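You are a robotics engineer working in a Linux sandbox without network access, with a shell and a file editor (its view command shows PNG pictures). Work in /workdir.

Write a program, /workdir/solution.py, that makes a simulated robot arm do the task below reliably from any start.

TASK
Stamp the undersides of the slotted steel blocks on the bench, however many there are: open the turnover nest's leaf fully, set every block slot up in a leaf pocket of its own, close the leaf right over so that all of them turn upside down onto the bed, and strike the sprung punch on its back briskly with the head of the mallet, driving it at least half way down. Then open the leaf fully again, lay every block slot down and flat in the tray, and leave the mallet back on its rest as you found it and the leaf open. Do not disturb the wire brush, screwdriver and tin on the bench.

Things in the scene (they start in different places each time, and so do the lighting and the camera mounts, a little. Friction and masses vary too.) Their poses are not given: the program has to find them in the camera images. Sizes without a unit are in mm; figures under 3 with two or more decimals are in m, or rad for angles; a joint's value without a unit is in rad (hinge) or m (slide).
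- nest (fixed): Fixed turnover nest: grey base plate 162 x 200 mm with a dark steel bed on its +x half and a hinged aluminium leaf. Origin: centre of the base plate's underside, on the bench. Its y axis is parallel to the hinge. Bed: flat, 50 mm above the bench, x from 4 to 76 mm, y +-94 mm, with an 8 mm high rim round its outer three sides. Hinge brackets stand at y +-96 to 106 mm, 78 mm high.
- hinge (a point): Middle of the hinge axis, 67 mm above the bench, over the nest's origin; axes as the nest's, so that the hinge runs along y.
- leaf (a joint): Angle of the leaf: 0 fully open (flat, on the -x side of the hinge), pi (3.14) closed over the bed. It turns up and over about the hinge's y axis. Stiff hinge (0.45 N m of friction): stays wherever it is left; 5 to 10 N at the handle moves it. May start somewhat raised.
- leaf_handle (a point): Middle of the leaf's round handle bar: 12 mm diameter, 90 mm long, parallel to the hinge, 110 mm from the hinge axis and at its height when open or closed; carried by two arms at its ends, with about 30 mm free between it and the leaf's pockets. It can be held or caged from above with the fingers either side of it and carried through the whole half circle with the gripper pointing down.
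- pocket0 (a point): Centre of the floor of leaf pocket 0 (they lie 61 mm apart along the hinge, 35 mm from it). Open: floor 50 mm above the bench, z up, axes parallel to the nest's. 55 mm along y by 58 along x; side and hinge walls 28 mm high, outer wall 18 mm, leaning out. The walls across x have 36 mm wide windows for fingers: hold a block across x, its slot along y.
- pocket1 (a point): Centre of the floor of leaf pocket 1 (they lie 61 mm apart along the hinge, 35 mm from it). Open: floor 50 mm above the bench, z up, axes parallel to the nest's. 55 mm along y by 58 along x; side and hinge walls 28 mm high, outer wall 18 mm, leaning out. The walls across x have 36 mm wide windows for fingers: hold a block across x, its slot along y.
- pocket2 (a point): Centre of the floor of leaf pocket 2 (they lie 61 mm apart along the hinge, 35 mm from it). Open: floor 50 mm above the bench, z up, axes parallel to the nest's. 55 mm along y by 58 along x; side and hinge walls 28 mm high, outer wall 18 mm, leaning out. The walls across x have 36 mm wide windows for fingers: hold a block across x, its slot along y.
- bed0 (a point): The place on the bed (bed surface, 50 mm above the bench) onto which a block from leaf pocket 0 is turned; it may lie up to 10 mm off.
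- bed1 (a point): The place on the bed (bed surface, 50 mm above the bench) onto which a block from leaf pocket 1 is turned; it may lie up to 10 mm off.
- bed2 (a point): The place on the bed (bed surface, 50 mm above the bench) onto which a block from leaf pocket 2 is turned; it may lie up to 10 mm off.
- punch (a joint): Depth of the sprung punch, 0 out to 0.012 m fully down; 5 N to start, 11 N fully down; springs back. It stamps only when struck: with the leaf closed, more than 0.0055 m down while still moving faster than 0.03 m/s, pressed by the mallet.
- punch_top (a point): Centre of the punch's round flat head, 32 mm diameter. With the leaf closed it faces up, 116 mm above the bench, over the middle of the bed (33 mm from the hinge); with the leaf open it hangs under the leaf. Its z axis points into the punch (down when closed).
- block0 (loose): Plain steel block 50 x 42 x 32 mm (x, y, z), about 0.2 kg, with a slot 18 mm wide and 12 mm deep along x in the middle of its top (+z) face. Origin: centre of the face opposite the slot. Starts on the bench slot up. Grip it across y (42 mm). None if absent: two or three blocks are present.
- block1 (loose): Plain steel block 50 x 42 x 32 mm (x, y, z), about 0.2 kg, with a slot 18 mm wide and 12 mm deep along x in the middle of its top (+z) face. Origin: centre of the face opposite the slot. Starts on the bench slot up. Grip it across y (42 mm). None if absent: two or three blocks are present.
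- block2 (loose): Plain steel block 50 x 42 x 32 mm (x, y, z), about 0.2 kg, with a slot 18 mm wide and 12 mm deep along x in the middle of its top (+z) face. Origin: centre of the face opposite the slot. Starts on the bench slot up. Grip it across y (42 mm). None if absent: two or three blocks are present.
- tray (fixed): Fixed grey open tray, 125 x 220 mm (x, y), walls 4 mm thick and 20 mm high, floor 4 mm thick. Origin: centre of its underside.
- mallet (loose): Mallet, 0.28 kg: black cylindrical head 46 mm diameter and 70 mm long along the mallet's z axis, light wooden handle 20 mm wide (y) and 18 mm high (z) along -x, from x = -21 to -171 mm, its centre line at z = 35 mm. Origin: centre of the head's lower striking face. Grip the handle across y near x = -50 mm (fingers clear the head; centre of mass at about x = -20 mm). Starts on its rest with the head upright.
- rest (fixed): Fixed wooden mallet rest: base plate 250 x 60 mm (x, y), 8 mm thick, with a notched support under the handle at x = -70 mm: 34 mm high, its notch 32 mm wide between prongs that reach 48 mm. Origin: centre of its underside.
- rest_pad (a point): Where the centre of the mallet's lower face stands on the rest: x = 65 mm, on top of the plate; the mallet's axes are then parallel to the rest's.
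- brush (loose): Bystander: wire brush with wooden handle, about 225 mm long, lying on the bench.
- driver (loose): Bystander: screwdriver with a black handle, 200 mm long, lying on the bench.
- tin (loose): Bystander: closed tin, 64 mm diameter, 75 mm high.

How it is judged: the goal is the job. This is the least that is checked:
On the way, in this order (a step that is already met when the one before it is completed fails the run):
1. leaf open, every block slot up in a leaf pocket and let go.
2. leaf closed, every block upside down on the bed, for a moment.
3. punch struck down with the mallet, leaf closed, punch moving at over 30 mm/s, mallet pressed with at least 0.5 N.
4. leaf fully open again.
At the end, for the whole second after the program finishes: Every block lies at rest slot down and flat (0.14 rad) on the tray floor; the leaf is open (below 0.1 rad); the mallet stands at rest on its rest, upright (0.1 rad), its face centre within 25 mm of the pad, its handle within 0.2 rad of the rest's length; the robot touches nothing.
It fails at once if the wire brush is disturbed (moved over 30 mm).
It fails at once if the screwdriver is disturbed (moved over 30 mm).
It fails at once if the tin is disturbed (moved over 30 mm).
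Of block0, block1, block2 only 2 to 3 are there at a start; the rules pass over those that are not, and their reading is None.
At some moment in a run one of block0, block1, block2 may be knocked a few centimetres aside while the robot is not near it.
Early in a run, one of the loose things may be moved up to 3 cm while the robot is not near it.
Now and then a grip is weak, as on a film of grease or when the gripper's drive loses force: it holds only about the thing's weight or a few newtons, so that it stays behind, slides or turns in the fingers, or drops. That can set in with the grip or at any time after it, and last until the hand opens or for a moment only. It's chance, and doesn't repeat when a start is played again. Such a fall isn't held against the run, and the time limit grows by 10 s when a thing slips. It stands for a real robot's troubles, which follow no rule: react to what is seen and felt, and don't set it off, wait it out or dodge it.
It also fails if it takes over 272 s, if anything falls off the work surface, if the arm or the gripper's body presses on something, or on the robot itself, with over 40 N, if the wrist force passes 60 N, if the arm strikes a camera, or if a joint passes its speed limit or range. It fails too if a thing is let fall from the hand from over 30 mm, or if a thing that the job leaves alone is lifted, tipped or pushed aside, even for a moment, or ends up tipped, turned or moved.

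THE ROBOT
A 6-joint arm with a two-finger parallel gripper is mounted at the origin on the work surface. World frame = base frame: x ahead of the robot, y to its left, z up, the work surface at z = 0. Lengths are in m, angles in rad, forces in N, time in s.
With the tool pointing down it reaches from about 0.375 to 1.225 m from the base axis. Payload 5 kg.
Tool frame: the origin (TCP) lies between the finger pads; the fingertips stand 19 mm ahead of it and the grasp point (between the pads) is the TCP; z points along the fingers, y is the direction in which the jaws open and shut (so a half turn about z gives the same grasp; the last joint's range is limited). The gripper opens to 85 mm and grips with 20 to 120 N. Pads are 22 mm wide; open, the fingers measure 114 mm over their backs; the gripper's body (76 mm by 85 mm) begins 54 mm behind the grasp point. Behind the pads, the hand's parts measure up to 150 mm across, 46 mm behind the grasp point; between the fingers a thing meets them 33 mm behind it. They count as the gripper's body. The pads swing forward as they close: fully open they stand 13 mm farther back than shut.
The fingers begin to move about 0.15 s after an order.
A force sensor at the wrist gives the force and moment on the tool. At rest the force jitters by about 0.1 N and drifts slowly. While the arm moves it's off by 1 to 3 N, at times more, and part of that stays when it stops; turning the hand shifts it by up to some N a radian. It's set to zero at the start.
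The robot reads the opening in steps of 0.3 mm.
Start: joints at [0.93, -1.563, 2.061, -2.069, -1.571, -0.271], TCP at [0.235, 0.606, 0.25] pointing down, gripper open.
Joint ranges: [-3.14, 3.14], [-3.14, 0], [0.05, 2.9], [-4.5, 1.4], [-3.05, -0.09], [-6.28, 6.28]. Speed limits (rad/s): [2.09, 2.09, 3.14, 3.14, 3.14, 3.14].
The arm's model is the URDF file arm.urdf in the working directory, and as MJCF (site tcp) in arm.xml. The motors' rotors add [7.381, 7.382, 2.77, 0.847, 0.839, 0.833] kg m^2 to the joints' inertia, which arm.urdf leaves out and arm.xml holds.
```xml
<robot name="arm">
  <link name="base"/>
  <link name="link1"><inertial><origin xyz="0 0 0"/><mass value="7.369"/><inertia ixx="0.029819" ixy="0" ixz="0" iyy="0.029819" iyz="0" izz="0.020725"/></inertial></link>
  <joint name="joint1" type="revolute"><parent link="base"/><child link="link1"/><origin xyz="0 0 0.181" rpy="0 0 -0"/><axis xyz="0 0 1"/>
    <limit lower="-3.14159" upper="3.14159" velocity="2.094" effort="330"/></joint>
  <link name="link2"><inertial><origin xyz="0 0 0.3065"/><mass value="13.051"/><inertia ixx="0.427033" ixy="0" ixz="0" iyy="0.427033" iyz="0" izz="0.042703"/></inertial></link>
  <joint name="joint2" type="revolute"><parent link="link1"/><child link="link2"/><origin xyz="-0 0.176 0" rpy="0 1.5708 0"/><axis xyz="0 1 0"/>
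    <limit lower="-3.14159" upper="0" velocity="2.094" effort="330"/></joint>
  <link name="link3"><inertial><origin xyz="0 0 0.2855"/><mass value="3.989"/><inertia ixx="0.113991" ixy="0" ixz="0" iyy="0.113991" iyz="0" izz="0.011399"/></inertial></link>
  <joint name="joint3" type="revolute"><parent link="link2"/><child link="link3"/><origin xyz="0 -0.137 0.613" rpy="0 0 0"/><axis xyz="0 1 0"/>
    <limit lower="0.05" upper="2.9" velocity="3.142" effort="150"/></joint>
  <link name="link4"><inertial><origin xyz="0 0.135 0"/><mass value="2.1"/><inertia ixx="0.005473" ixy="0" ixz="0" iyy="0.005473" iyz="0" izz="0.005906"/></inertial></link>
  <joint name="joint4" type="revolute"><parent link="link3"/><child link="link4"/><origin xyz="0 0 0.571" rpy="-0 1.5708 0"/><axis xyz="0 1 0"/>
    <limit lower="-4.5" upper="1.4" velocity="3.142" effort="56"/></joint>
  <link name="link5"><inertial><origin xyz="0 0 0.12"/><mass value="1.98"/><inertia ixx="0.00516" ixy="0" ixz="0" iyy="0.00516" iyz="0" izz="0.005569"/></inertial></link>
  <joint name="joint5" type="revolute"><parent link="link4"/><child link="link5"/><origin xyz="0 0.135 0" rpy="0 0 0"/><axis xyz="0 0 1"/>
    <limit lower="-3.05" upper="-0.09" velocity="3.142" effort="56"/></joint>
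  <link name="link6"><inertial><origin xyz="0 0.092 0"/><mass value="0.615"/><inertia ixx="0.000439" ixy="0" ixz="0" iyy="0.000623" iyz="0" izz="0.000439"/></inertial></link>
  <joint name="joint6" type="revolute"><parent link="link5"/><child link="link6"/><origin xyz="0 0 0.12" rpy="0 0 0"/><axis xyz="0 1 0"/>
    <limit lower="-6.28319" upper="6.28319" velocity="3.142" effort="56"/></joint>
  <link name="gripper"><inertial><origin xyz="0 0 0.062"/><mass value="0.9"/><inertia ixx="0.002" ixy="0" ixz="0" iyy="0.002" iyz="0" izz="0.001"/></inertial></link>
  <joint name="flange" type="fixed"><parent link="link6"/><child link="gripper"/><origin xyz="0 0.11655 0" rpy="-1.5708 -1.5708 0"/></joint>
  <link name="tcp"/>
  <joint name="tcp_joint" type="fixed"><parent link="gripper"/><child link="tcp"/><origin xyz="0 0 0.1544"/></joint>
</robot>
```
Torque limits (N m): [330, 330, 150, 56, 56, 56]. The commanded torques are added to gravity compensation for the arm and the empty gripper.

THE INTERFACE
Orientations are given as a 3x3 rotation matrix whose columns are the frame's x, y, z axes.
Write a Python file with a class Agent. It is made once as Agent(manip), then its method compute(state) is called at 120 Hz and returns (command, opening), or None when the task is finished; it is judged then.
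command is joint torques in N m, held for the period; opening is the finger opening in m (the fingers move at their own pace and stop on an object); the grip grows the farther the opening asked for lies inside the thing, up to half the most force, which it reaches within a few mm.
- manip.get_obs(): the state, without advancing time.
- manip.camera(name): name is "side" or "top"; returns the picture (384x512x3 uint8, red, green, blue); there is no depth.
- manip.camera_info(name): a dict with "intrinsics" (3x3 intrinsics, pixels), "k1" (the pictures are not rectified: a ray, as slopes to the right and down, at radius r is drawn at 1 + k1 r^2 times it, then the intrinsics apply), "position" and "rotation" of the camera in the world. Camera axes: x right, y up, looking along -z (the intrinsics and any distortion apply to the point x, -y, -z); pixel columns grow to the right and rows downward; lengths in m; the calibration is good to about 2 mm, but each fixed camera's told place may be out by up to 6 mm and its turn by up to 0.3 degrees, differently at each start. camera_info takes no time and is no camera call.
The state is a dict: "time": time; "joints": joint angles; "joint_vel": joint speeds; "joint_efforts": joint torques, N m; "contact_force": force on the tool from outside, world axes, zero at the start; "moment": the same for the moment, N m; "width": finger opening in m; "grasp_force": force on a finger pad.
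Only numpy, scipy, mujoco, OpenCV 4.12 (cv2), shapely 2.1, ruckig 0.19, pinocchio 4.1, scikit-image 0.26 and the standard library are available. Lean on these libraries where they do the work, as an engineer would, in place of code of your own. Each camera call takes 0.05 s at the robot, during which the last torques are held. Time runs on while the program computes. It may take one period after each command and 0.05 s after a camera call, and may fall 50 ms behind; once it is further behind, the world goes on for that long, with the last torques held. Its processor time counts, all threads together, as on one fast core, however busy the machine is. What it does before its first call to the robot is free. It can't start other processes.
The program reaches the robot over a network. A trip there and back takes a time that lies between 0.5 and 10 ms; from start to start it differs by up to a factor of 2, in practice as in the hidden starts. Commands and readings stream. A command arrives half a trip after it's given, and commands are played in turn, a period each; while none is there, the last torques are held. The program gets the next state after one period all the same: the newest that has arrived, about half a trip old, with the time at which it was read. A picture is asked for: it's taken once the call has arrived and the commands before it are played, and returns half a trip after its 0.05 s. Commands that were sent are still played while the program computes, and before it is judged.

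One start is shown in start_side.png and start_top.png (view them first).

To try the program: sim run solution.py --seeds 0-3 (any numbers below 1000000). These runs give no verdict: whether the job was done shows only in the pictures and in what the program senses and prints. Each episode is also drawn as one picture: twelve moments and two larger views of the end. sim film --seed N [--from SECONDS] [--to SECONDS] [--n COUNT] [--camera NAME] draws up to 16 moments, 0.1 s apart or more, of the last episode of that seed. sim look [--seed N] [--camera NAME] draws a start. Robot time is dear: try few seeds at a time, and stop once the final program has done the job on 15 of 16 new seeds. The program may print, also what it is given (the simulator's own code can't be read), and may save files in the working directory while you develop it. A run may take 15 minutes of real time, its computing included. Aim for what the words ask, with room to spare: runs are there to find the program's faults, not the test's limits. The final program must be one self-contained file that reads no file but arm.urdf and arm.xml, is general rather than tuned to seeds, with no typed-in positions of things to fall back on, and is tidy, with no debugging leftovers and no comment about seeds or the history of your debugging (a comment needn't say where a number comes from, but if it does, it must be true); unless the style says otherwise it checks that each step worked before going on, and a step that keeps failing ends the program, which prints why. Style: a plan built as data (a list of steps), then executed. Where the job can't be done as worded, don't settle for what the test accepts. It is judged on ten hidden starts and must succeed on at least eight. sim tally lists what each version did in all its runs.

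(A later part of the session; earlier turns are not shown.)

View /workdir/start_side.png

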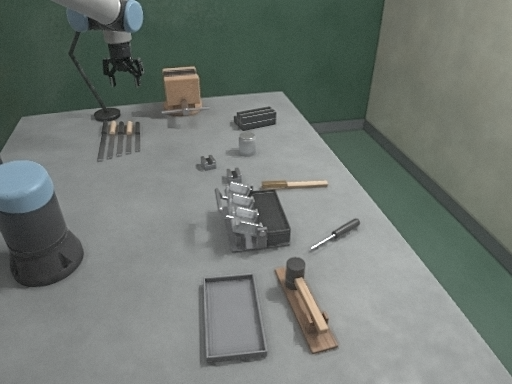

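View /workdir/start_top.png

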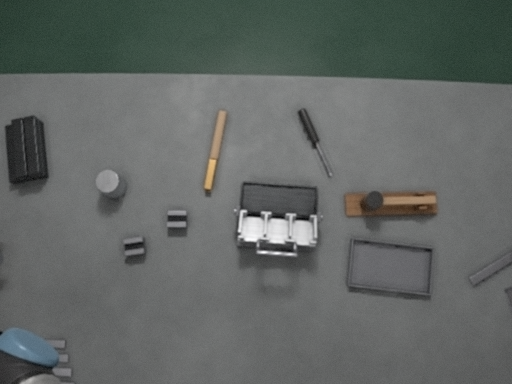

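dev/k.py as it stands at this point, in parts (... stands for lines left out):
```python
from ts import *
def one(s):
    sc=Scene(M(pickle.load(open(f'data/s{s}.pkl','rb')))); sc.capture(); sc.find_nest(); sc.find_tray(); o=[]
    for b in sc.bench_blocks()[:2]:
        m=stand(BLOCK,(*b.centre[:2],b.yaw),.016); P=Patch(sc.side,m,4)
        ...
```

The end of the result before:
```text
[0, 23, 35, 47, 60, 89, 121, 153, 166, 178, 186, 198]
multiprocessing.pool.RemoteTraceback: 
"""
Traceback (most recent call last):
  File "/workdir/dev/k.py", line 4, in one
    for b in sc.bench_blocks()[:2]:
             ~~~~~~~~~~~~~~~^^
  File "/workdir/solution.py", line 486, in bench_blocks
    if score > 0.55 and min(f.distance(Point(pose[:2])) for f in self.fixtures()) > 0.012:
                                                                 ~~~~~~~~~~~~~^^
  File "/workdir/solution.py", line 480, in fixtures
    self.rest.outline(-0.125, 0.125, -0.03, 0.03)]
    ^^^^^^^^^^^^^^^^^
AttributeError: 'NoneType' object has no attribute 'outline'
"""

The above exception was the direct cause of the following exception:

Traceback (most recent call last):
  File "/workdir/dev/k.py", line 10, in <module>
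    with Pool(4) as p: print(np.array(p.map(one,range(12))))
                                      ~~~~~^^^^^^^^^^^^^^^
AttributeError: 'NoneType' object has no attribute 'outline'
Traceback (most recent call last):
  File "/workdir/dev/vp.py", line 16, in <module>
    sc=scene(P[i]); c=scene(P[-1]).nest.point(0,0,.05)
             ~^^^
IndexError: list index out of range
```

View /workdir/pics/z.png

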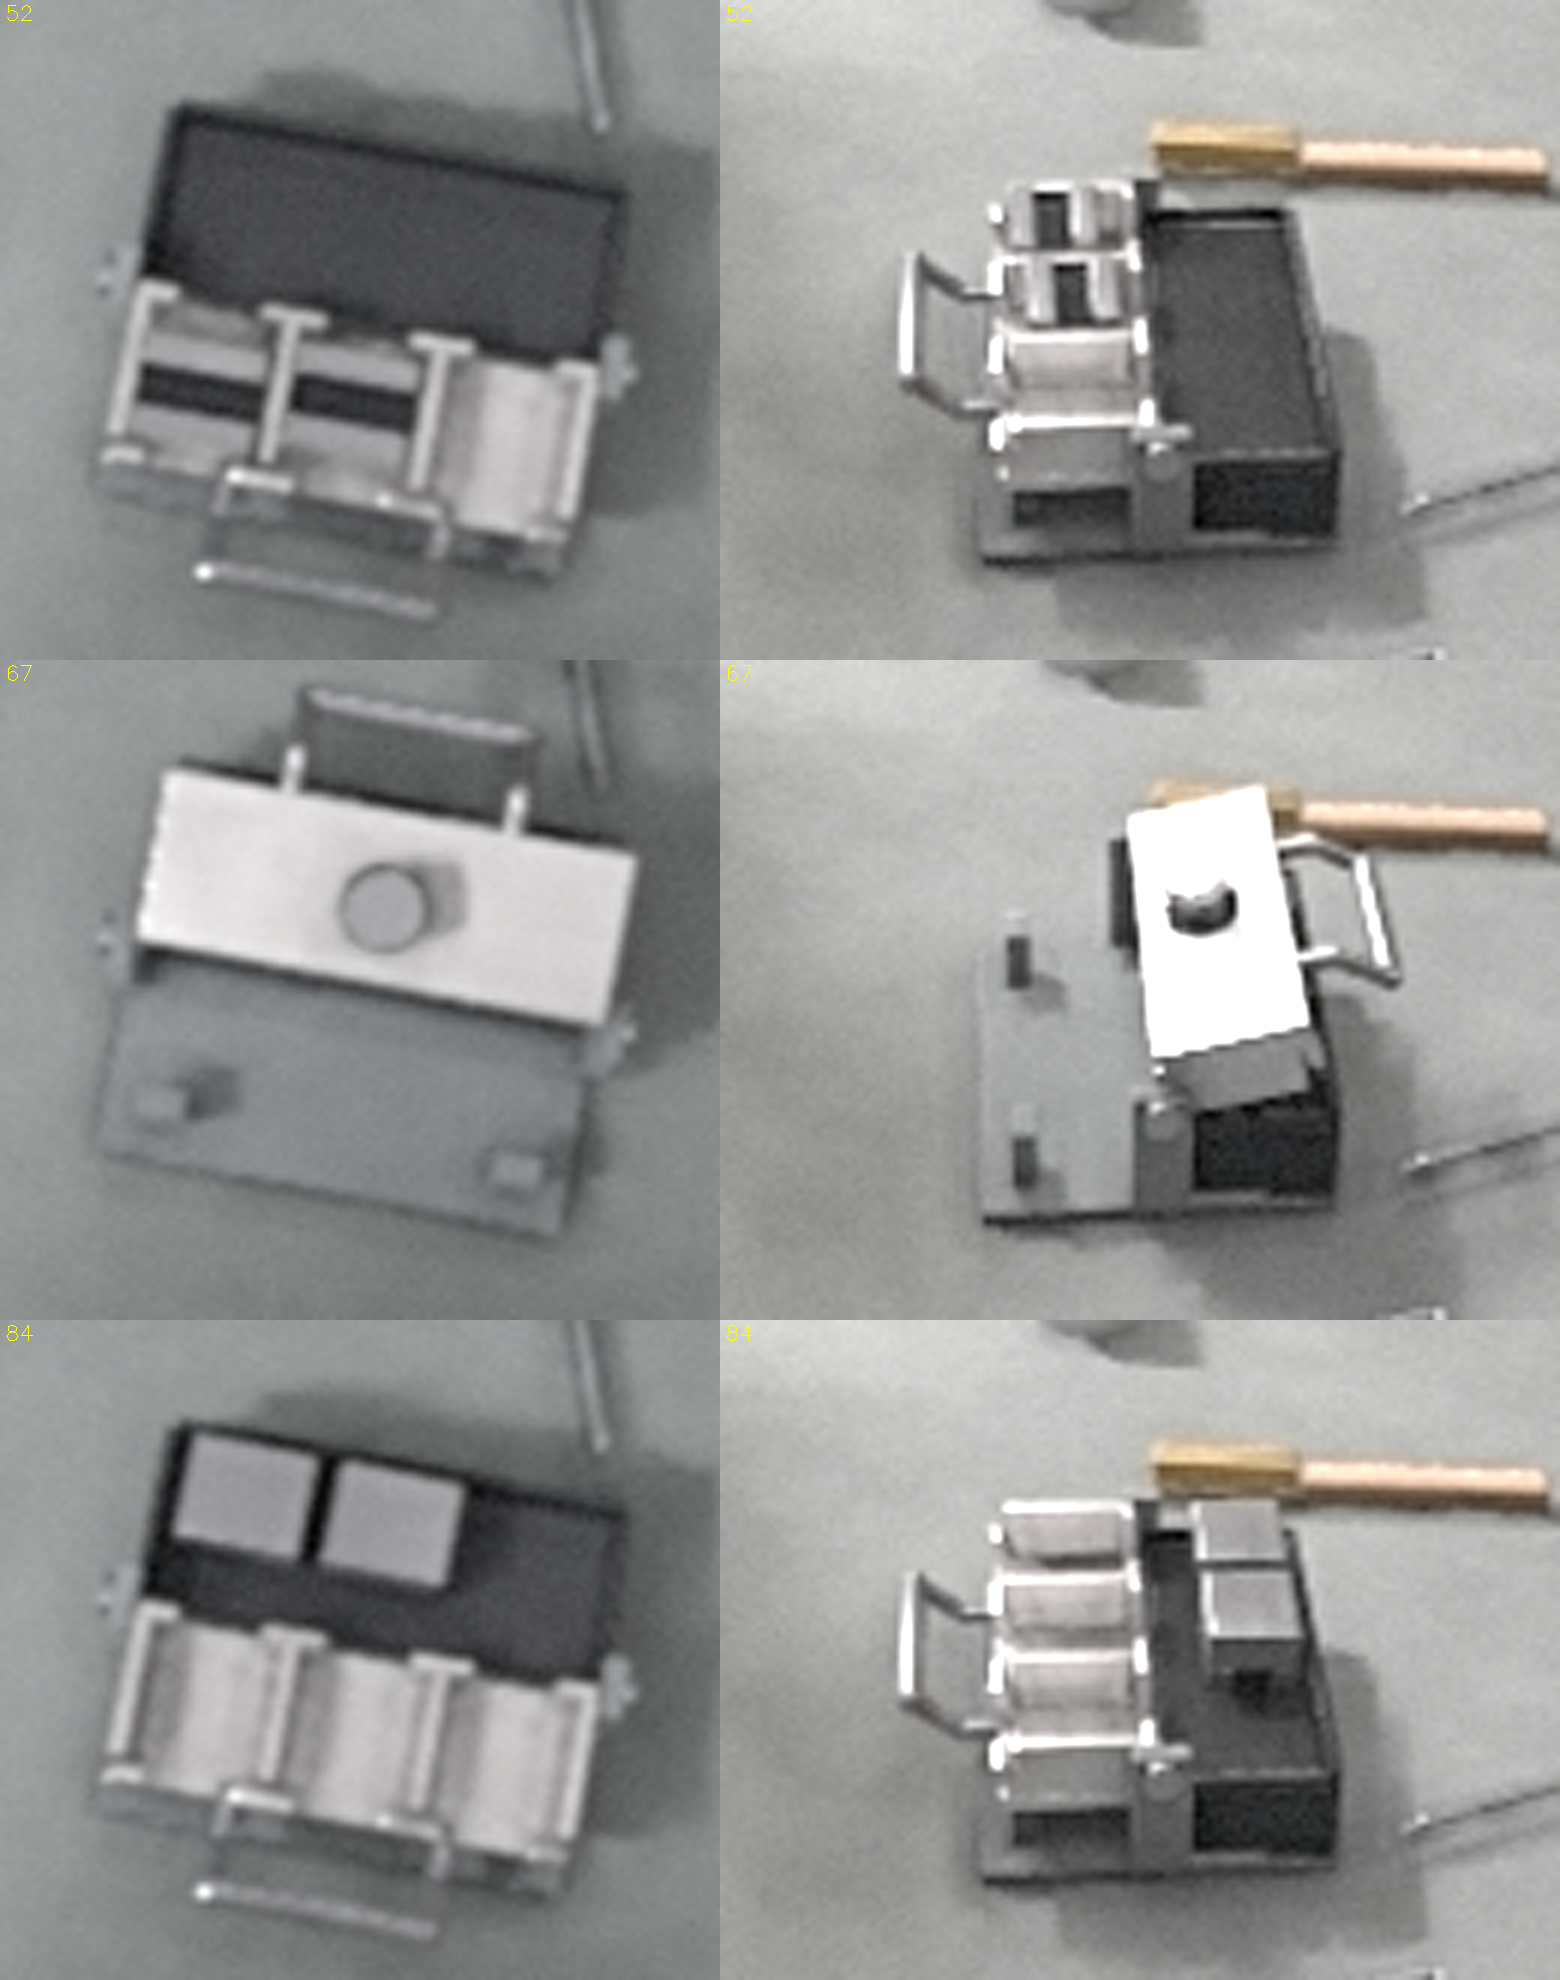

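```bash
cd /workdir; sed -i 's/sc.find_tray(); o=/sc.find_tray(); sc.find_rest(); o=/' dev/k.py; OMP_NUM_THREADS=1 python dev/k.py; python dev/vp.py 1 w 8 11
```

View /workdir/pics/z.png

```text
[[ -2.5  -2.   -2.5  -2.1  -4.3   4.5]
 [  1.1  -1.    2.   -1.3   1.   -7. ]
 [  0.3  -1.6   0.1   0.1  -1.1   2.1]
 [  1.4  -1.9   1.   -2.5  -2.6   4.9]
 [ -4.3   2.3  -5.    0.5   0.2 -10.7]
 [ -1.9   0.9  -1.7   4.1  -3.    6.7]
 [  1.6   3.6   2.7   3.8   3.2  -1.9]
 [ -0.4   3.1  -0.8   1.    3.3  -9. ]
 [  0.5  -1.5   0.2  -0.6   2.   -6.7]
 [ -3.5   0.2  -3.9  -0.1  -1.6  -4.2]
 [ -3.7   2.9  -1.4   3.7   4.1  -9.4]
 [  0.    0.    7.    7.    0.8   0. ]]
[-0.1272 -1.7977  2.592  -2.3651 -1.5708 -1.9979] [ 0.4671 -1.1659  2.5583 -2.6073 -2.6907 -1.1791] [0.6596 0.6664 0.1488 0.6964 1.0282 0.9588] 
 [[0.198, 0.144, 0.744], [0.289, 0.189, 0.182], [0.228, 0.31, 0.182], [0.328, 0.36, 0.141], [0.36, 0.259, 0.093]]
[ 0.3728 -1.7977  2.592  -2.3651 -1.5708 -1.9979] [ 0.9671 -1.1659  2.5583 -2.6073 -2.6907 -1.1791] [0.6596 0.6664 0.1488 0.6964 1.0282 0.9588] 
 [[0.105, 0.221, 0.744], [0.162, 0.304, 0.182], [0.051, 0.381, 0.182], [0.115, 0.474, 0.141], [0.192, 0.399, 0.093]]
[ 0.2781 -1.5415  2.3752 -2.4045 -1.5708 -1.8927] [ 0.7299 -1.0724  2.3425 -2.5592 -2.7024 -1.2613] [0.4962 0.5119 0.1172 0.4919 1.016  0.7663] 
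 [[0.192, 0.224, 0.719], [0.318, 0.337, 0.174], [0.228, 0.438, 0.174], [0.314, 0.515, 0.141], [0.374, 0.427, 0.093]]
[0, 23, 35, 47, 60, 89, 121, 153, 166, 178, 186, 198]
```

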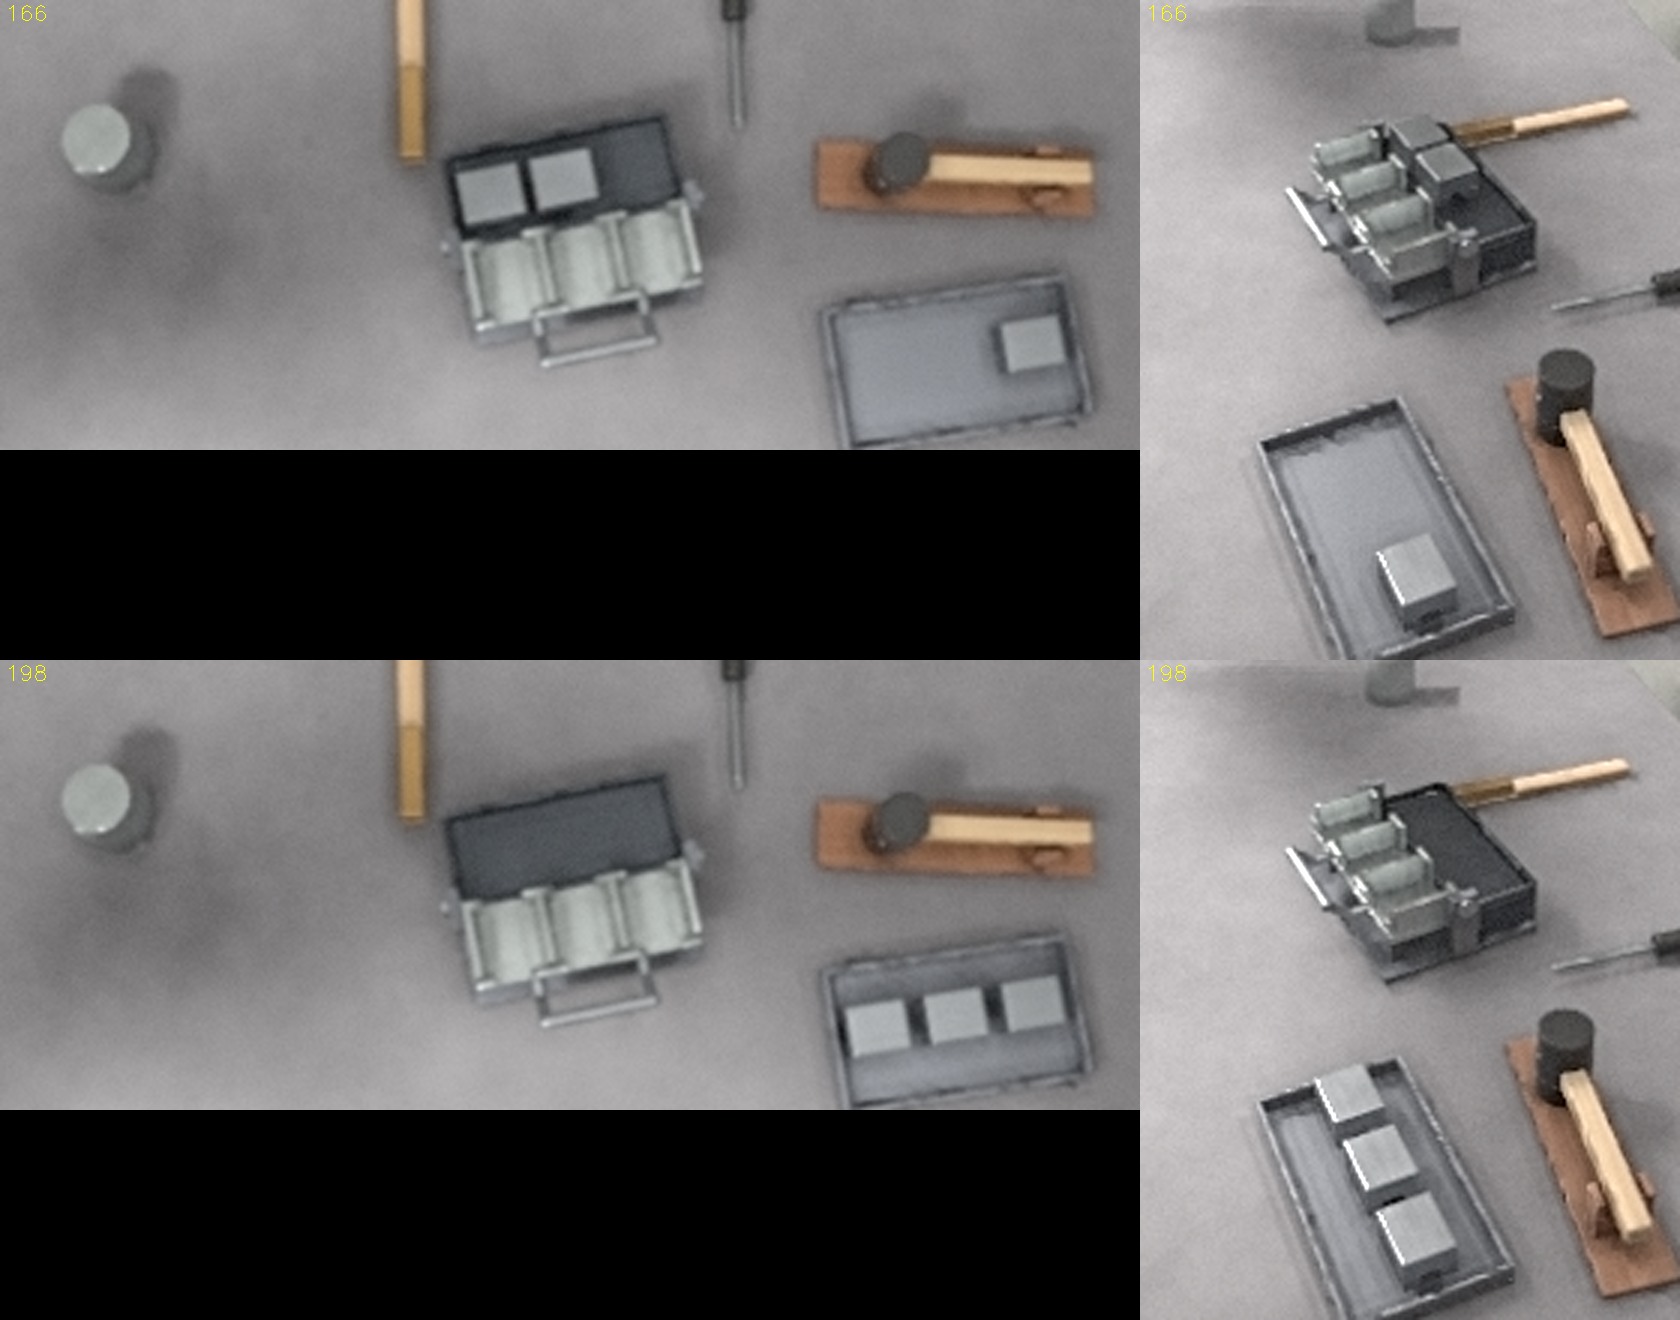

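```bash
cd /workdir; python - <<'E'
s=open('dev/a_head.py').read()
s=s.replace('''def require(''','''class Lost(StepFailed):
    """A block lies somewhere other than planned."""


def require(''')
s=s.replace('''def wrap(''','''def spin(vector):
    return Rotation.from_rotvec(vector).as_matrix()


def wrap(''').replace('return Rotation.from_rotvec(np.eye(3)["xyz".index(axis)] * angle).as_matrix()','return spin(np.eye(3)["xyz".index(axis)] * angle)')
a=s.index("class Camera"); b=s.index("def brightness")
s=s[:a]+'''class Camera:
    def __init__(self, info, blur):
        self.k, self.k1 = np.array(info["intrinsics"]), info["k1"]
        self.position, self.turn = np.array(info["position"], float), np.array(info["rotation"])
        self.blur = blur
        self.image = self.previous = None
        self.empty = None  # the scene with the leaf open and no blocks
        self.backdrop = None  # the scene without the block that is being handled

    def project(self, points):
        local = (points - self.position) @ self.turn
        depth = -local[..., 2]
        ray = local[..., :2] * (1, -1) / depth[..., None]
        ray = ray * (1 + self.k1 * np.sum(ray ** 2, -1, keepdims=True))
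        return ray * np.diag(self.k)[:2] + self.k[:2, 2], depth

    def sample(self, image, points):
        pixels = self.project(points)[0].astype(np.float32)
        return cv2.remap(image, pixels, None, cv2.INTER_LINEAR, borderMode=cv2.BORDER_REPLICATE)

    def plan_view(self, height, centre, half, yaw=0.0, cell=CELL):
        """The picture laid on a level plane: rows run along x, columns along y."""
        return self.sample(self.image, grid(centre, half, cell, yaw) + height * UP)

    def draw(self, mesh, window, fine, light=None, floor=0.0, hidden=None):
        """Shade number and nearness at fine x fine samples per pixel. Shade 0 is background and 1 is shadow;
        light is the shadow's reach per unit height; hidden is the nearness of other things."""
        corner, size = window

        def samples(points):
            pixels, depth = self.project(points)
            return (pixels - corner + 0.5) * fine - 0.5, depth

        shades = np.zeros(size[::-1] * fine, np.int32)
        nearness = np.zeros(shades.shape, np.float32) if hidden is None else hidden.copy()
        if light is not None:
            slant = np.r_[light, -1.0]
            lit = mesh.quads[mesh.normals @ slant < 0]
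            for quad in samples(lit + (lit[..., 2:] - floor) * slant)[0]:
                cv2.fillConvexPoly(shades, np.round(quad * 16).astype(np.int32), 1, shift=4)
        facing = np.sum(mesh.normals * (self.position - mesh.quads[:, 0]), 1) > 0.01
        quads, depth = samples(mesh.quads[facing])
        planes = np.linalg.pinv(np.dstack([quads, np.ones_like(depth)])) @ (1 / depth[..., None])
        lows = np.maximum(np.floor(quads.min(1)), 0).astype(int)
        highs = np.minimum(np.ceil(quads.max(1)) + 1, size * fine).astype(int)
        outlines = np.round((quads - lows[:, None]) * 16).astype(np.int32)
        index = np.arange(max(shades.shape), dtype=np.float32)
        faces = zip(outlines, planes[..., 0].astype(np.float32), lows, highs, mesh.shades[facing])
        for outline, (a, b, c), (u0, v0), (u1, v1), shade in faces:
            if u1 > u0 and v1 > v0:
                inside = cv2.fillConvexPoly(np.zeros((v1 - v0, u1 - u0), np.uint8), outline, 1, shift=4)
                near = (a * index[u0:u1] + (b * index[v0:v1] + c)[:, None]) * inside
                front = near > nearness[v0:v1, u0:u1]
                np.copyto(nearness[v0:v1, u0:u1], near, where=front)
                np.copyto(shades[v0:v1, u0:u1], shade, where=front)
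        return shades, nearness

    def covered(self, blocks, grow=0, light=None):
        """The pixels that blocks cover, with their shadows if a light is given."""
        mask = np.zeros(self.image.shape[:2], np.uint8)
        whole = np.zeros(2, int), np.array(mask.shape[::-1])
        for block in blocks:
            mask |= self.draw(block.mesh(), whole, 1, light, block.bottom)[0] > 0
        return cv2.dilate(mask, cv2.getStructuringElement(cv2.MORPH_ELLIPSE, (2 * grow + 1,) * 2)) > 0


def grid(centre, half, cell, yaw=0.0):
    x, y = np.meshgrid(*(np.arange(-round(h / cell), round(h / cell) + 1) * cell for h in half), indexing="ij")
    return np.dstack([x, y, np.zeros_like(x)]) @ rot("z", yaw).T + (centre[0], centre[1], 0)


def difference(image, other):
    return np.abs(cv2.GaussianBlur(image - other, (0, 0), 0.8)).mean(2)


'''+s[b:]
s=s.replace('''NEST, LEAF, BLOCK, TRAY, REST, MALLET = (
    make() for make in (nest_mesh, leaf_mesh, block_mesh, tray_mesh, rest_mesh, mallet_mesh))
''','''NEST, LEAF, BLOCK, TRAY, REST, MALLET = (
    make() for make in (nest_mesh, leaf_mesh, block_mesh, tray_mesh, rest_mesh, mallet_mesh))
LUMP = Mesh.box("steel", (-22, 22), (-22, 22), (-19, 19))  # a block, whichever way up
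SLOT_SHADE = Mesh.shade_numbers[("slot", 0, 0, 1)]
''')
s=s.replace("from shapely import Point, affinity, box as rectangle\n","")
a=s.index("    def outline(");b=s.index("# -----",a)
s=s[:a]+'''    def place(self, mesh, height=0.0):
        return mesh.placed(self.point(z=height), rot("z", self.yaw))


'''+s[b:]
s=s.replace('''GRIP_Z = 0.027  # TCP above a block's underside: the fingertips just clear the bed's rim
''','''ROLL = 1.15  # a block leant over this far falls onto its next face
''')
open('dev/a_head.py','w').write(s)
E
cat > dev/b_fit.py <<'E'
class Patch:
    """The pixels round a thing, to be explained by a drawing of it whose colours are left free.

    The background is a smooth tone or, if the surroundings are given, the camera's backdrop picture."""

    def __init__(self, camera, mesh, margin=7, fine=4, reading=np.asarray, surroundings=None):
        self.camera, self.fine = camera, fine
        pixels = camera.project(mesh.quads)[0].reshape(-1, 2)
        limit = np.array(camera.image.shape[1::-1])
        low = np.clip(pixels.min(0) - margin, 0, limit - 8).astype(int)
        high = np.clip(pixels.max(0) + margin + 1, low + 8, limit).astype(int)
        self.window, crop = (low, high - low), np.s_[low[1]:high[1], low[0]:high[0]]
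        w, h = high - low
        hull = cv2.convexHull(np.round(pixels - low).astype(np.int32))
        mask = cv2.fillConvexPoly(np.zeros((h, w), np.uint8), hull, 1)
        self.mask = cv2.polylines(mask, [hull], True, 1, 2 * margin).astype(bool)
        colours = reading(camera.image[crop])[self.mask]
        self.colours = colours - colours.mean(0)
        v, u = np.nonzero(self.mask)
        self.slopes = np.c_[u / w - 0.5, v / h - 0.5].astype(np.float32)
        self.pixel = np.kron(np.arange(h * w).reshape(h, w), np.ones((fine, fine), int))
        self.hidden = self.backdrop = None
        if surroundings is not None:
            self.hidden = camera.draw(surroundings, self.window, fine)[1] - 0.002
            self.backdrop = camera.backdrop[crop][self.mask] - colours.mean(0)
            self.slot = 0.48 * np.median(camera.backdrop[::8, ::8], (0, 1)) - colours.mean(0)

    def residual(self, mesh, light=None, floor=0.0):
        shades = self.camera.draw(mesh, self.window, self.fine, light, floor, self.hidden)[0]
        used = np.flatnonzero(np.bincount(shades.ravel()))
        column = np.zeros(used[-1] + 1, int)
        column[used] = np.arange(len(used))
        cover = np.bincount((self.pixel * len(used) + column[shades]).ravel(), minlength=self.mask.size * len(used))
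        cover = cover.reshape(*self.mask.shape, -1).astype(np.float32) / self.fine ** 2
        cover = cv2.GaussianBlur(cover, (5, 5), self.camera.blur).reshape(cover.shape)[self.mask]
        if self.backdrop is None:
            basis, target = np.c_[cover, self.slopes * cover[:, :1]], self.colours
        else:  # the floor of a slot has to be dark, or a plain face could pass for it
            basis = cover[:, used != SLOT_SHADE]
            target = (self.colours - self.backdrop * cover[:, used < 2].sum(1, keepdims=True)
                      - self.slot * cover[:, used == SLOT_SHADE].sum(1, keepdims=True))
        gram = basis.T @ basis + 0.05 * np.eye(basis.shape[1], dtype=np.float32)
        return (basis @ np.linalg.solve(gram, basis.T @ target) - target).ravel()


def misfit(residual):
    return np.mean(np.sqrt(1 + (residual / 6) ** 2) - 1)


def refine(residual, start, steps, rounds=12):
    """Robust least squares. Drawings are discrete, so derivatives are taken over whole steps."""
    start, steps = np.array(start, float), np.array(steps)
    first = np.full(len(start), 2.0)
    latest, side = None, 1

    def value(u):
        nonlocal latest
        latest = residual(start + (u - first) * steps).astype(float)
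        return latest

    def slope(u):
        nonlocal side
        side = -side
        return np.stack([(residual(start + (u - first + side * e) * steps) - latest) * side
                         for e in np.eye(len(start))], 1)

    fit = least_squares(value, first, slope, loss="soft_l1", f_scale=6, max_nfev=rounds, ftol=1e-3, xtol=1e-2)
    return start + (fit.x - first) * steps, misfit(fit.fun)


def best(fits):
    return min(fits, key=lambda fit: fit[1])


def stand(mesh, pose, height=0.0):
    return Frame(*pose[:3]).place(mesh, height)


def nest_with_leaf(angle):
    return Mesh.join([NEST, LEAF.placed(HINGE_Z * UP, rot("y", angle))])


POSE_STEPS = [0.8 * MM, 0.8 * MM, 0.01]
LIGHT_STEPS = [0.07, 0.07]
SLOT_DOWN = rot("x", np.pi)
# The ways a block can fill the same box, less the half turn that leaves it unchanged.
LIES = [turn for turn in Rotation.create_group("O").as_matrix().round() if turn[:, 0].sum() > 0]


@dataclass
class Block:
    centre: np.ndarray
    turn: np.ndarray

    @classmethod
    def lying(cls, pose, floor, lie=np.eye(3)):
        return cls(np.r_[pose[:2], floor + np.abs(lie[2]) @ BLOCK_SIZE / 2], rot("z", pose[2]) @ lie)

    @property
    def yaw(self):
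        return np.arctan2(self.turn[1, 0], self.turn[0, 0])

    @property
    def height(self):
        return np.abs(self.turn[2]) @ BLOCK_SIZE

    @property
    def bottom(self):
        return self.centre[2] - self.height / 2

    @property
    def level(self):
        return np.abs(self.turn[2]).max() > np.cos(0.12)

    def faces(self, slot):
        """Whether it lies flat with the slot up (1) or down (-1)."""
        return self.level and self.turn[2, 2] * slot > 0.5

    def mesh(self):
        return BLOCK.placed(self.centre, self.turn)


class Relief:
    """Height map of the known things on the bench."""
    CELL, SIZE, CORNER = 2 * MM, (800, 1200), np.array([0.0, -0.8])

    def __init__(self, mesh):
        self.mesh = mesh
        self.map = np.zeros(self.SIZE, np.float32)
        for quad in sorted(mesh.quads[mesh.normals[:, 2] > 0.2], key=lambda quad: quad[:, 2].max()):
            outline = np.round((quad[:, :2] - self.CORNER) / self.CELL * 16).astype(np.int32)
            cv2.fillConvexPoly(self.map, outline[:, ::-1].copy(), float(quad[:, 2].max()), shift=4)

    def at(self, points):
        cells = np.clip(np.round((points[..., :2] - self.CORNER) / self.CELL), 0, np.array(self.SIZE) - 1).astype(int)
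        return self.map[cells[..., 0], cells[..., 1]]

    def under(self, centre, half, yaw=0.0):
        return self.at(grid(centre, half, self.CELL, yaw))


class Scene:
    """What the cameras show."""
    CENTRE, HALF = np.array([0.6, 0.0]), (0.35, 0.6)  # the part of the bench that is searched

    def __init__(self, manip):
        self.manip = manip
        self.top = Camera(manip.camera_info("top"), blur=0.85)
        self.side = Camera(manip.camera_info("side"), blur=0.45)
        self.cameras = self.top, self.side
        self.nest = self.tray = self.rest = self.light = self.leaf_angle = None

    def capture(self):
        for camera, name, frames in ((self.top, "top", 2), (self.side, "side", 1)):
            camera.previous = camera.image
            camera.image = np.mean([self.manip.camera(name) for _ in range(frames)], 0, dtype=np.float32)

    # -- the fixed things

    def find_nest(self):
        *pose, score = NEST_LOOK.search(self.top, self.CENTRE, self.HALF)[0]
        require(score > 0.3, "the nest is not to be seen")
        drawing = stand(nest_with_leaf(0.35), pose)
        above, beside = Patch(self.top, drawing, 8, 3), Patch(self.side, drawing, 12, 3)
        light = min(product(np.arange(-0.9, 1, 0.3), repeat=2), key=lambda l: misfit(above.residual(drawing, l)))
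        p, _ = refine(lambda p: above.residual(stand(nest_with_leaf(p[3]), p), p[4:]), [*pose, 0.35, *light],
                      POSE_STEPS + [0.04] + LIGHT_STEPS)
        self.nest, self.light = Frame(*p[:3]), p[4:]
        seen, _ = best(refine(lambda s: beside.residual(stand(nest_with_leaf(s[2]), [*s[:2], p[2]]), self.light),
                              [*p[:2], angle], [1.5 * MM, 3 * MM, 0.04], 10) for angle in (0.1, 0.35, 0.6))
        self.side.position[:2] += p[:2] - seen[:2]
        self.find_leaf()
        self.nest = self.fit(nest_with_leaf(self.leaf_angle), p[:3])

    def find_leaf(self):
        sweep = self.nest.place(Mesh.join([nest_with_leaf(angle) for angle in np.linspace(0, np.pi, 7)]))
        patches = [Patch(camera, sweep, 4, 3) for camera in self.cameras]

        def cost(angle):
            drawing = self.nest.place(nest_with_leaf(angle))
            return sum(np.log(misfit(patch.residual(drawing, self.light))) for patch in patches)

        rough = min(np.linspace(0, np.pi, 40), key=cost)
        self.leaf_angle = min(np.clip(rough + np.linspace(-0.06, 0.06, 9), 0, np.pi), key=cost)

    def fit(self, mesh, pose):
        patch = Patch(self.top, stand(mesh, pose))
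        return Frame(*refine(lambda p: patch.residual(stand(mesh, p), self.light), pose, POSE_STEPS)[0])

    def find_tray(self):
        *pose, score = TRAY_LOOK.search(self.top, self.CENTRE, self.HALF)[0]
        require(score > 0.45, "the tray is not to be seen")
        self.tray = self.fit(TRAY, pose)

    def find_rest(self):
        """The rest, with the mallet on it to tell its ends apart."""
        x, y, yaw, score = REST_LOOK.search(self.top, self.CENTRE, self.HALF)[0]
        require(score > 0.6, "the mallet's rest is not to be seen")
        patch = Patch(self.top, stand(REST, (x, y, yaw)), 8, reading=wood_tones)
        self.rest = Frame(*best(refine(lambda p: patch.residual(stand(REST_WITH_MALLET, p)), (x, y, yaw + flip),
                                       POSE_STEPS, 16) for flip in (0, np.pi))[0])

    def align_side_camera(self, blocks):
        """Shifts and turns the side camera until it agrees with the top one about all that has been found."""
        side, pivot = self.side, self.nest.point(z=BED_Z)
        position, turn = side.position, side.turn
        drawings = [self.nest.place(nest_with_leaf(self.leaf_angle)), self.tray.place(TRAY),
                    self.rest.place(REST_WITH_MALLET), *(block.mesh() for block in blocks)]
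        patches = [Patch(side, drawing, 5, 3) for drawing in drawings]
        weights = [0.7, 1, 1] + [2] * len(blocks)

        def residual(p):
            side.position, side.turn = pivot + spin(p[3:]) @ (position - pivot) + p[:3], spin(p[3:]) @ turn
            return np.concatenate([weight * patch.residual(drawing, self.light)
                                   for weight, patch, drawing in zip(weights, patches, drawings)])

        residual(refine(residual, np.zeros(6), [1.2 * MM] * 3 + [0.003] * 3)[0])

    def correct(self, nest):
        """Takes over the nest's true pose and moves the cameras, and all they have seen, to agree."""
        shift = nest.point() - self.nest.point()
        for camera in self.cameras:
            camera.position += shift
        for frame in (self.tray, self.rest):
            frame.x, frame.y = frame.point()[:2] + shift[:2]
        self.nest = nest

    def relief(self, blocks=()):
        return Relief(Mesh.join([self.nest.place(nest_with_leaf(self.leaf_angle or 0.0)), self.tray.place(TRAY),
                                 self.rest.place(REST_WITH_MALLET), *(block.mesh() for block in blocks)]))

    def free_spot(self):
        """A bare place on the bench, with room beside it for the hand to lean over."""
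        clutter = cv2.GaussianBlur(np.abs(detail(brightness(self.top.image), 4.0)), (0, 0), 1.5)
        relief = self.relief()

        def cost(spot):
            area = np.r_[grid(spot.point(), (0.085, 0.07), 5 * MM, spot.yaw).reshape(-1, 3),
                         grid(spot.point(0, 0.15), (0.06, 0.1), 5 * MM, spot.yaw).reshape(-1, 3)]
            seen = max(self.top.sample(clutter, area[None] + 0.02 * UP).max(), 0.02)
            return seen + 10 * relief.at(area).max() + 0.02 * np.linalg.norm(spot.point() - self.nest.point())

        return min((Frame(radius * np.cos(bearing), radius * np.sin(bearing), bearing)
                    for radius in np.arange(0.41, 0.6, 0.03) for bearing in np.arange(-0.8, 0.85, 0.08)), key=cost)

    # -- the mallet

    def find_mallet(self):
        rest = self.rest.place(REST)
        starts = [(*self.rest.point(PAD_X)[:2], self.rest.yaw),
                  *MALLET_LOOK.search(self.top, self.rest.point(), (0.25, 0.25), 2, 0.015)[:, :3]]
        patch = Patch(self.top, Mesh.join([rest] + [stand(MALLET, p, PLATE_Z) for p in starts]), 5, reading=wood_tones)

        def residual(pose):
            return patch.residual(Mesh.join([rest, stand(MALLET, pose, PLATE_Z)]))

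        return Frame(*best(refine(residual, start, POSE_STEPS) for start in starts)[0])

    # -- blocks where they are meant to be

    def fit_block(self, pose, floor, lie=np.eye(3)):
        """The block that fits best near a pose, and the share of the picture it leaves unexplained."""
        patch = Patch(self.top, Block.lying(pose, floor, lie).mesh(), 7 if floor == 0 else 3, 5)

        def residual(p):
            return patch.residual(Block.lying(p, floor, lie).mesh(), p[3:], floor)

        p, _ = refine(residual, [*pose[:3], *self.light], [0.7 * MM, 0.7 * MM, 0.03] + LIGHT_STEPS, 14)
        return Block.lying(p, floor, lie), residual(p).std() / patch.colours.std()

    def bench_blocks(self):
        """The blocks that stand slot up on the bench."""
        found, relief = [], self.relief()
        for *pose, score in BLOCK_LOOK.search(self.top, self.CENTRE, self.HALF, 10):
            if score > 0.55 and not relief.under(pose, (0.02, 0.016), pose[2]).any():
                block, doubt = self.fit_block(pose, 0.0)
                if score > 0.68 or doubt < 0.42:
                    found.append(block)
        return found

    def tone(self, x, y, half, height):
        """Mean brightness of a level rectangle over the nest."""
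        return brightness(self.top.plan_view(height, self.nest.point(x, y), half, self.nest.yaw, MM)).mean()

    def pocket_blocks(self):
        """The blocks that show their dark slot in a pocket, by their row."""
        found = {}
        for y in ROWS:
            def contrast(x):
                slot, *lands = (self.tone(x + d, y, (0.003, 0.015), BED_Z + 0.03) for d in (0, -0.015, 0.015))
                return min(lands) - slot

            x = max(POCKET_X + np.arange(-0.012, 0.0121, 0.002), key=contrast)
            if contrast(x) > 0.25:
                found[y] = Block.lying([*self.nest.point(x, y)[:2], self.nest.yaw + QUARTER], BED_Z)
        return found

    def bed_blocks(self):
        """The blocks that show a plain face on the dark bed, by their row."""
        found = {}
        bed = brightness(self.top.plan_view(BED_Z, self.nest.point(0.04), (0.035, 0.09), self.nest.yaw))
        for row in ROWS:
            spots = list(product(np.arange(0.025, 0.056, 0.003), row + np.array([-0.005, 0, 0.005])))
            tones = [self.tone(x, y, (0.021, 0.025), BED_Z + BLOCK_SIZE[2]) for x, y in spots]
            if max(tones) > np.percentile(bed, 20) + 0.4:
                pose = [*self.nest.point(*spots[np.argmax(tones)])[:2], self.nest.yaw + QUARTER]
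                found[row] = self.fit_block(pose, BED_Z, SLOT_DOWN)[0]
        return found

    # -- blocks anywhere, any way up

    def note_empty(self, blocks):
        for camera in self.cameras:
            hole = camera.covered(blocks, 5, self.light).astype(np.uint8)
            camera.empty = cv2.inpaint(camera.image.round().astype(np.uint8), hole, 3, cv2.INPAINT_TELEA).astype(np.float32)

    def note_backdrop(self, block, others, earlier=False):
        """Keeps the pictures with this block painted out, to find it against wherever it ends up."""
        for camera in self.cameras:
            hole = camera.covered([block], 5, self.light) & ~camera.covered(others, 1)
            camera.backdrop = np.where(hole[..., None], camera.empty, camera.previous if earlier else camera.image)

    def has_moved(self, block):
        changes = difference(self.top.image, self.top.previous)[self.top.covered([block])]
        return np.percentile(changes, 75) > 10

    def find_block(self, near, others, expected=None):
        """The block that the pictures show and the backdrops lack. An expected pose is preferred if it fits."""
        relief = self.relief(others)
        points = grid(near, (0.14, 0.14), 4 * MM)
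        points[..., 2] = cv2.medianBlur(relief.at(points), 5) + 0.02
        change = sum(weight * camera.sample(cv2.blur(np.minimum(difference(camera.image, camera.backdrop), 30), (15, 15)), points)
                     for weight, camera in zip((1, 0.6), self.cameras))
        change *= 1 - 2 * np.linalg.norm(points[..., :2] - near[:2], axis=2)
        require(change.max() > 6, "the block is nowhere to be seen")
        guess = points.reshape(-1, 3)[change.argmax()]
        return BlockSearch(self, relief, guess).run(expected)


class BlockSearch:
    """Fits a block of unknown attitude to both pictures near a guessed place."""

    def __init__(self, scene, relief, guess):
        self.relief, self.guess, self.light = relief, guess, scene.light
        self.ground = relief.under(guess, (0.045, 0.045))
        room = Mesh.box("room", (-45, 45), (-45, 45), (self.ground.min() / MM, self.ground.max() / MM + 45))
        room = room.placed(guess * (1, 1, 0), np.eye(3))
        self.patches = [Patch(camera, room, 2, 3, surroundings=relief.mesh) for camera in scene.cameras]

    def residual(self, shape, centre, turn, light=None):
        mesh = shape.placed(centre, turn)
        floor = mesh.quads[..., 2].min()
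        return np.concatenate([weight * patch.residual(mesh, self.light if light is None else light, floor)
                               for weight, patch in zip((1, 0.7), self.patches)])

    def floors(self, centre):
        return np.unique(np.percentile(self.relief.under(centre, (0.015, 0.015)), (20, 90), method="nearest"))

    def fit_level(self, pose, floor, lie, rounds):
        def residual(p):
            block = Block.lying(p, floor, lie)
            return self.residual(BLOCK, block.centre, block.turn)

        p, cost = refine(residual, pose, [MM, MM, 0.04], rounds)
        return Block.lying(p, floor, lie), cost, (p, floor, lie)

    def fit_free(self, shape, centre, turn, rounds):
        p, cost = refine(lambda p: self.residual(shape, p[:3], spin(p[3:]) @ turn), [*centre, 0, 0, 0],
                         [MM, MM, 1.5 * MM, 0.06, 0.06, 0.05], rounds)
        return Block(p[:3], spin(p[3:]) @ turn), cost

    def run(self, expected):
        def lump(p):
            return self.residual(LUMP, p[:3], rot("z", p[3]), p[4:])

        starts = [[*point[:2], floor + 0.019, yaw, *self.light] for point in grid(self.guess, (0.02, 0.02), 0.01).reshape(-1, 3)
                  for floor in self.floors(point) for yaw in (0, 0.52, 1.05)]
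        starts.sort(key=lambda p: misfit(lump(p)))
        p, _ = best(refine(lump, start, [1.5 * MM] * 3 + [0.06] + LIGHT_STEPS, 10) for start in starts[:2])
        self.light = p[4:]
        fits = [self.fit_level([*p[:2], p[3]], floor, lie, 5) for floor in self.floors(p) for lie in LIES]
        fits = [self.fit_level(*fit[2], 8) for fit in sorted(fits, key=lambda fit: fit[1])[:4]]
        if expected is not None:
            block, cost, _ = self.fit_level([*expected.centre[:2], expected.yaw], expected.bottom,
                                            rot("z", -expected.yaw) @ expected.turn, 10)
            fits.append((block, 0.85 * cost))
        block, cost = best(fits)[:2]
        self.dbg = [(np.round(f[0].turn[:, 2], 1), round(float(f[1]), 3)) for f in sorted(fits, key=lambda f: f[1])]
        if np.ptp(self.relief.under(block.centre, (0.032, 0.032))) > 6 * MM:  # it may lean on something
            leans = [(0, 0, 0), (0.5, 0, 0), (-0.5, 0, 0), (0, 0.5, 0), (0, -0.5, 0)]
            rough, _ = best(self.fit_free(LUMP, p[:3], rot("z", p[3]) @ spin(lean), 7) for lean in leans)
            fits = [self.fit_free(BLOCK, rough.centre, rough.turn @ lie, 4) for lie in LIES]
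            fits = [block] + [fit[0] for fit in sorted(fits, key=lambda fit: fit[1])[:3]]
            free, free_cost = best(self.fit_free(BLOCK, fit.centre, fit.turn, 10) for fit in fits)
            self.dbg.append(('free', round(float(free_cost), 3)))
            if free_cost < 0.85 * cost and (not free.level or abs(free.bottom - block.bottom) > 6 * MM or free_cost < 0.7 * cost):
                block = free
        print('   search', self.dbg, block.centre.round(3), block.turn[2].round(2))
        return block


E
python - <<'E'
s=open('dev/a_head.py').read()
s=s.replace("from typing","from itertools import product\nfrom typing").replace("LUMP =","REST_WITH_MALLET = Mesh.join([REST, MALLET.placed((PAD_X, 0, PLATE_Z), np.eye(3))])\nLUMP =")
open('dev/a_head.py','w').write(s)

s=open('dev/c_arm.py').read()
a=s.index("    def move(");b=s.index("    def to_height")
s=s[:a]+'''    def move(self, goal, turn=None, speed=0.5, acceleration=1.5, until=None):
        """Goes straight to a pose; on long ways it swings round the base instead."""
        start, first, goal = self.goal.copy(), self.turn.copy(), np.array(goal)
        twist = np.zeros(3) if turn is None else Rotation.from_matrix(turn @ first.T).as_rotvec()
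        distance = np.linalg.norm(goal - start)
        polar = [np.array([np.hypot(*p[:2]), np.arctan2(p[1], p[0]), p[2]]) for p in (start, goal)]
        swing = polar[1][1] - polar[0][1]
        if abs(twist[2]) > 1 and np.hypot(*twist[:2]) < 0.05 and abs(self.joints[5] + swing - twist[2]) > 5.2:
            twist *= 1 - 2 * np.pi / np.linalg.norm(twist)  # the long way round keeps the last joint in range

        def path(share):
            if distance > 0.45:
                radius, bearing, height = polar[0] + share * (polar[1] - polar[0])
                self.goal = np.array([radius * np.cos(bearing), radius * np.sin(bearing), height])
            else:
                self.goal = start + share * (goal - start)
            self.turn = spin(share * twist) @ first

        length = max(distance, 0.46 * abs(swing), 0.32 * np.linalg.norm(twist - swing * UP))
        return (yield from self.follow(path, length, speed, acceleration, until))

'''+s[b:]
open('dev/c_arm.py','w').write(s)
E
cat > dev/d_job.py <<'E'
# ---------------------------------------------------------------- the job

@dataclass
class Grasp:
    """A grasp from above across one axis of a block."""
    axis: int
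    tcp: np.ndarray
    yaw: float
    room: float  # height that the pads overlap the block by

    @classmethod
    def across(cls, axis, block, relief):
        jaws = block.turn[:, axis]
        yaw = np.arctan2(jaws[1], jaws[0]) + QUARTER
        frame, half = Frame(*block.centre[:2], yaw), BLOCK_SIZE[axis] / 2 + PLAY / 2

        def clears(inner, outer, half_width):
            return max(relief.under(frame.point(0, side * (inner + outer) / 2), (half_width, (outer - inner) / 2), yaw).max()
                       for side in (-1, 1))

        height = max(block.bottom + TIP + 2 * MM, block.centre[2] + 5 * MM,
                     clears(half - 6 * MM, half + 0.009, 0.012) + TIP,  # fingertips
                     clears(half, half + 0.028, 0.015) - 0.012,  # links
                     clears(half, 0.075, 0.02) - 0.04, clears(0, 0.044, 0.04) - 0.05)  # knuckles, body
        room = block.centre[2] + min(block.height / 2, 0.025) - (height - TIP)
        return cls(axis, np.r_[block.centre[:2], height], yaw, room - 0.04 * max(abs(jaws[2]) - 0.2, 0))

    @property
    def possible(self):
        return self.room > 0.013


class Job:
    """The actions that the plan's steps call."""

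    def __init__(self, arm, scene):
        self.arm, self.scene = arm, scene
        self.lookout = arm.tcp.copy(), arm.attitude.copy()  # the start pose is clear of both cameras' views
        self.count = 0
        self.turned_over = False
        self.others = []  # the blocks other than the one being handled
        self.last_place = None  # where that one was last known to be
        self.stray = None  # a fallen block that is ready to go into the tray
        self.laid = []  # the blocks in the tray
        self.to_face = None  # the mallet's striking face in the tool frame

    @contextmanager
    def pictures(self):
        """Takes pictures. The arm is left coasting at rest while they are studied."""
        self.scene.capture()
        yield self.scene

    def look(self):
        """Takes pictures from the lookout. The arm coasts at rest until it next moves, so they can be studied."""
        arm = self.arm
        if np.linalg.norm(arm.goal - self.lookout[0]) > 0.02:
            yield from arm.travel(*self.lookout, CLEAR_Z, speed=0.7)
            yield from arm.wait(0.3)
        arm.coasting = True
        yield from arm.wait(0.03)
        self.scene.capture()

    # -- finding the way about

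    def survey(self):
        scene = self.scene
        yield from self.look()
        scene.find_nest()
        scene.find_tray()
        scene.find_rest()
        blocks = scene.bench_blocks()
        self.count = len(blocks)
        require(2 <= self.count <= len(ROWS), f"{self.count} blocks are seen on the bench")
        scene.align_side_camera(blocks)

    def touch_nest(self):
        """Finds the bed's rim with the closed fingertips and corrects the cameras by it."""
        arm, nest = self.arm, self.scene.nest
        arm.opening = 0.0
        sides, ends = [], []
        yield from arm.travel(nest.point(0.045, 0.066, BED_Z + TIP + 0.015), arm.heading(nest.yaw), CLEAR_Z)
        gap = yield from arm.land(BED_Z + TIP)
        require(gap is not None and gap < 3 * MM, "the bed is not where it was seen")
        yield from arm.to_height(BED_Z + TIP + 3 * MM)
        for sign in (1, -1):
            spot = nest.point(0.045, 0.066 * sign, arm.goal[2])
            for way, touches in ((nest.along(0, 0.04 * sign), sides), (nest.along(0.04, 0), ends)):
                yield from arm.move(spot, speed=0.3)
                touch = yield from arm.feel(way, 2.5, 0.02)
                require(touch is not None, "the bed's rim is not where it was seen")
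                touches.append(nest.local(touch))
            yield from arm.move(spot)
        slope = (ends[0][0] - ends[1][0]) / (ends[0][1] - ends[1][1])
        middle = np.mean(sides, 0)
        x = ends[0][0] + slope * (middle[1] - ends[0][1]) + PAD_WIDTH / 2 - RIM_X
        y = middle[1] + slope * (middle[0] - x)
        print('corr',np.round([x,y,-slope],4))
        require(abs(slope) < 0.04 and np.hypot(x, y) < 0.02, "touch and sight disagree about the nest")
        self.scene.correct(Frame(*nest.point(x, y)[:2], nest.yaw - np.arctan(slope)))

    # -- the leaf

    def handle(self, angle):
        return self.scene.nest.point(-HANDLE_RADIUS * np.cos(angle), 0, HINGE_Z + HANDLE_RADIUS * np.sin(angle))

    def turn_leaf(self, target):
        """Carries the leaf over by its handle, then presses it home, which also shows that it is there."""
        arm, scene = self.arm, self.scene
        if scene.leaf_angle is None:
            yield from self.look()
            scene.find_leaf()
        start, scene.leaf_angle = scene.leaf_angle, None
        home = self.handle(target) + (BAR / 2 + TIP) * UP
        far = abs(target - start) > 0.25
        if far:
            yield from self.carry_leaf(start, target)
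        arm.opening = 0.0
        over = home + (0.01 if far else 0.036) * UP
        yield from arm.travel(over, arm.heading(scene.nest.yaw + QUARTER), 0.0 if far else CLEAR_Z)
        yield from arm.fingers(0.0)
        gap = yield from arm.land(home[2], 15.0)
        require(gap is not None, "the leaf's handle is not near its stop")
        yield from arm.to_height(arm.goal[2] + 0.008)
        scene.leaf_angle = abs(target - np.arcsin(max(gap, 0) / HANDLE_RADIUS))
        require(gap < 3 * MM, f"the leaf's handle stops {gap / MM:.0f} mm short", Jammed)

    def carry_leaf(self, start, target):
        arm, nest = self.arm, self.scene.nest
        arm.opening = 0.03
        yield from arm.travel(self.handle(start) + 0.03 * UP, arm.heading(nest.yaw + QUARTER), CLEAR_Z)
        yield from self.reach(self.handle(start), 0.018, "the leaf's handle")
        bias = np.mean(arm.forces, 0)
        yield from arm.grip(BAR, squeeze=1.2 * MM)
        rolled = 0.0

        def swing(first, last, speed, until=None):
            def path(share):
                # The bar rolls on the pads as it turns, so the hand gives way up and down to the radial force.
                # It is held lightly near the stops and only caged in between.
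                nonlocal rolled
                angle = first + share * (last - first)
                outward = (arm.force - bias) @ nest.along(-np.cos(angle), 0, np.sin(angle))
                rolled = np.clip(rolled + 0.0012 * DT * outward * np.sin(angle), -2 * MM, 11 * MM)
                arm.goal = self.handle(angle) + rolled * UP
                arm.opening = BAR + (1.0 if np.sin(angle) > 0.85 else -1.2) * MM

            return arm.follow(path, abs(last - first) * HANDLE_RADIUS, speed, 0.25, until)
        raise NotImplementedError
E
```

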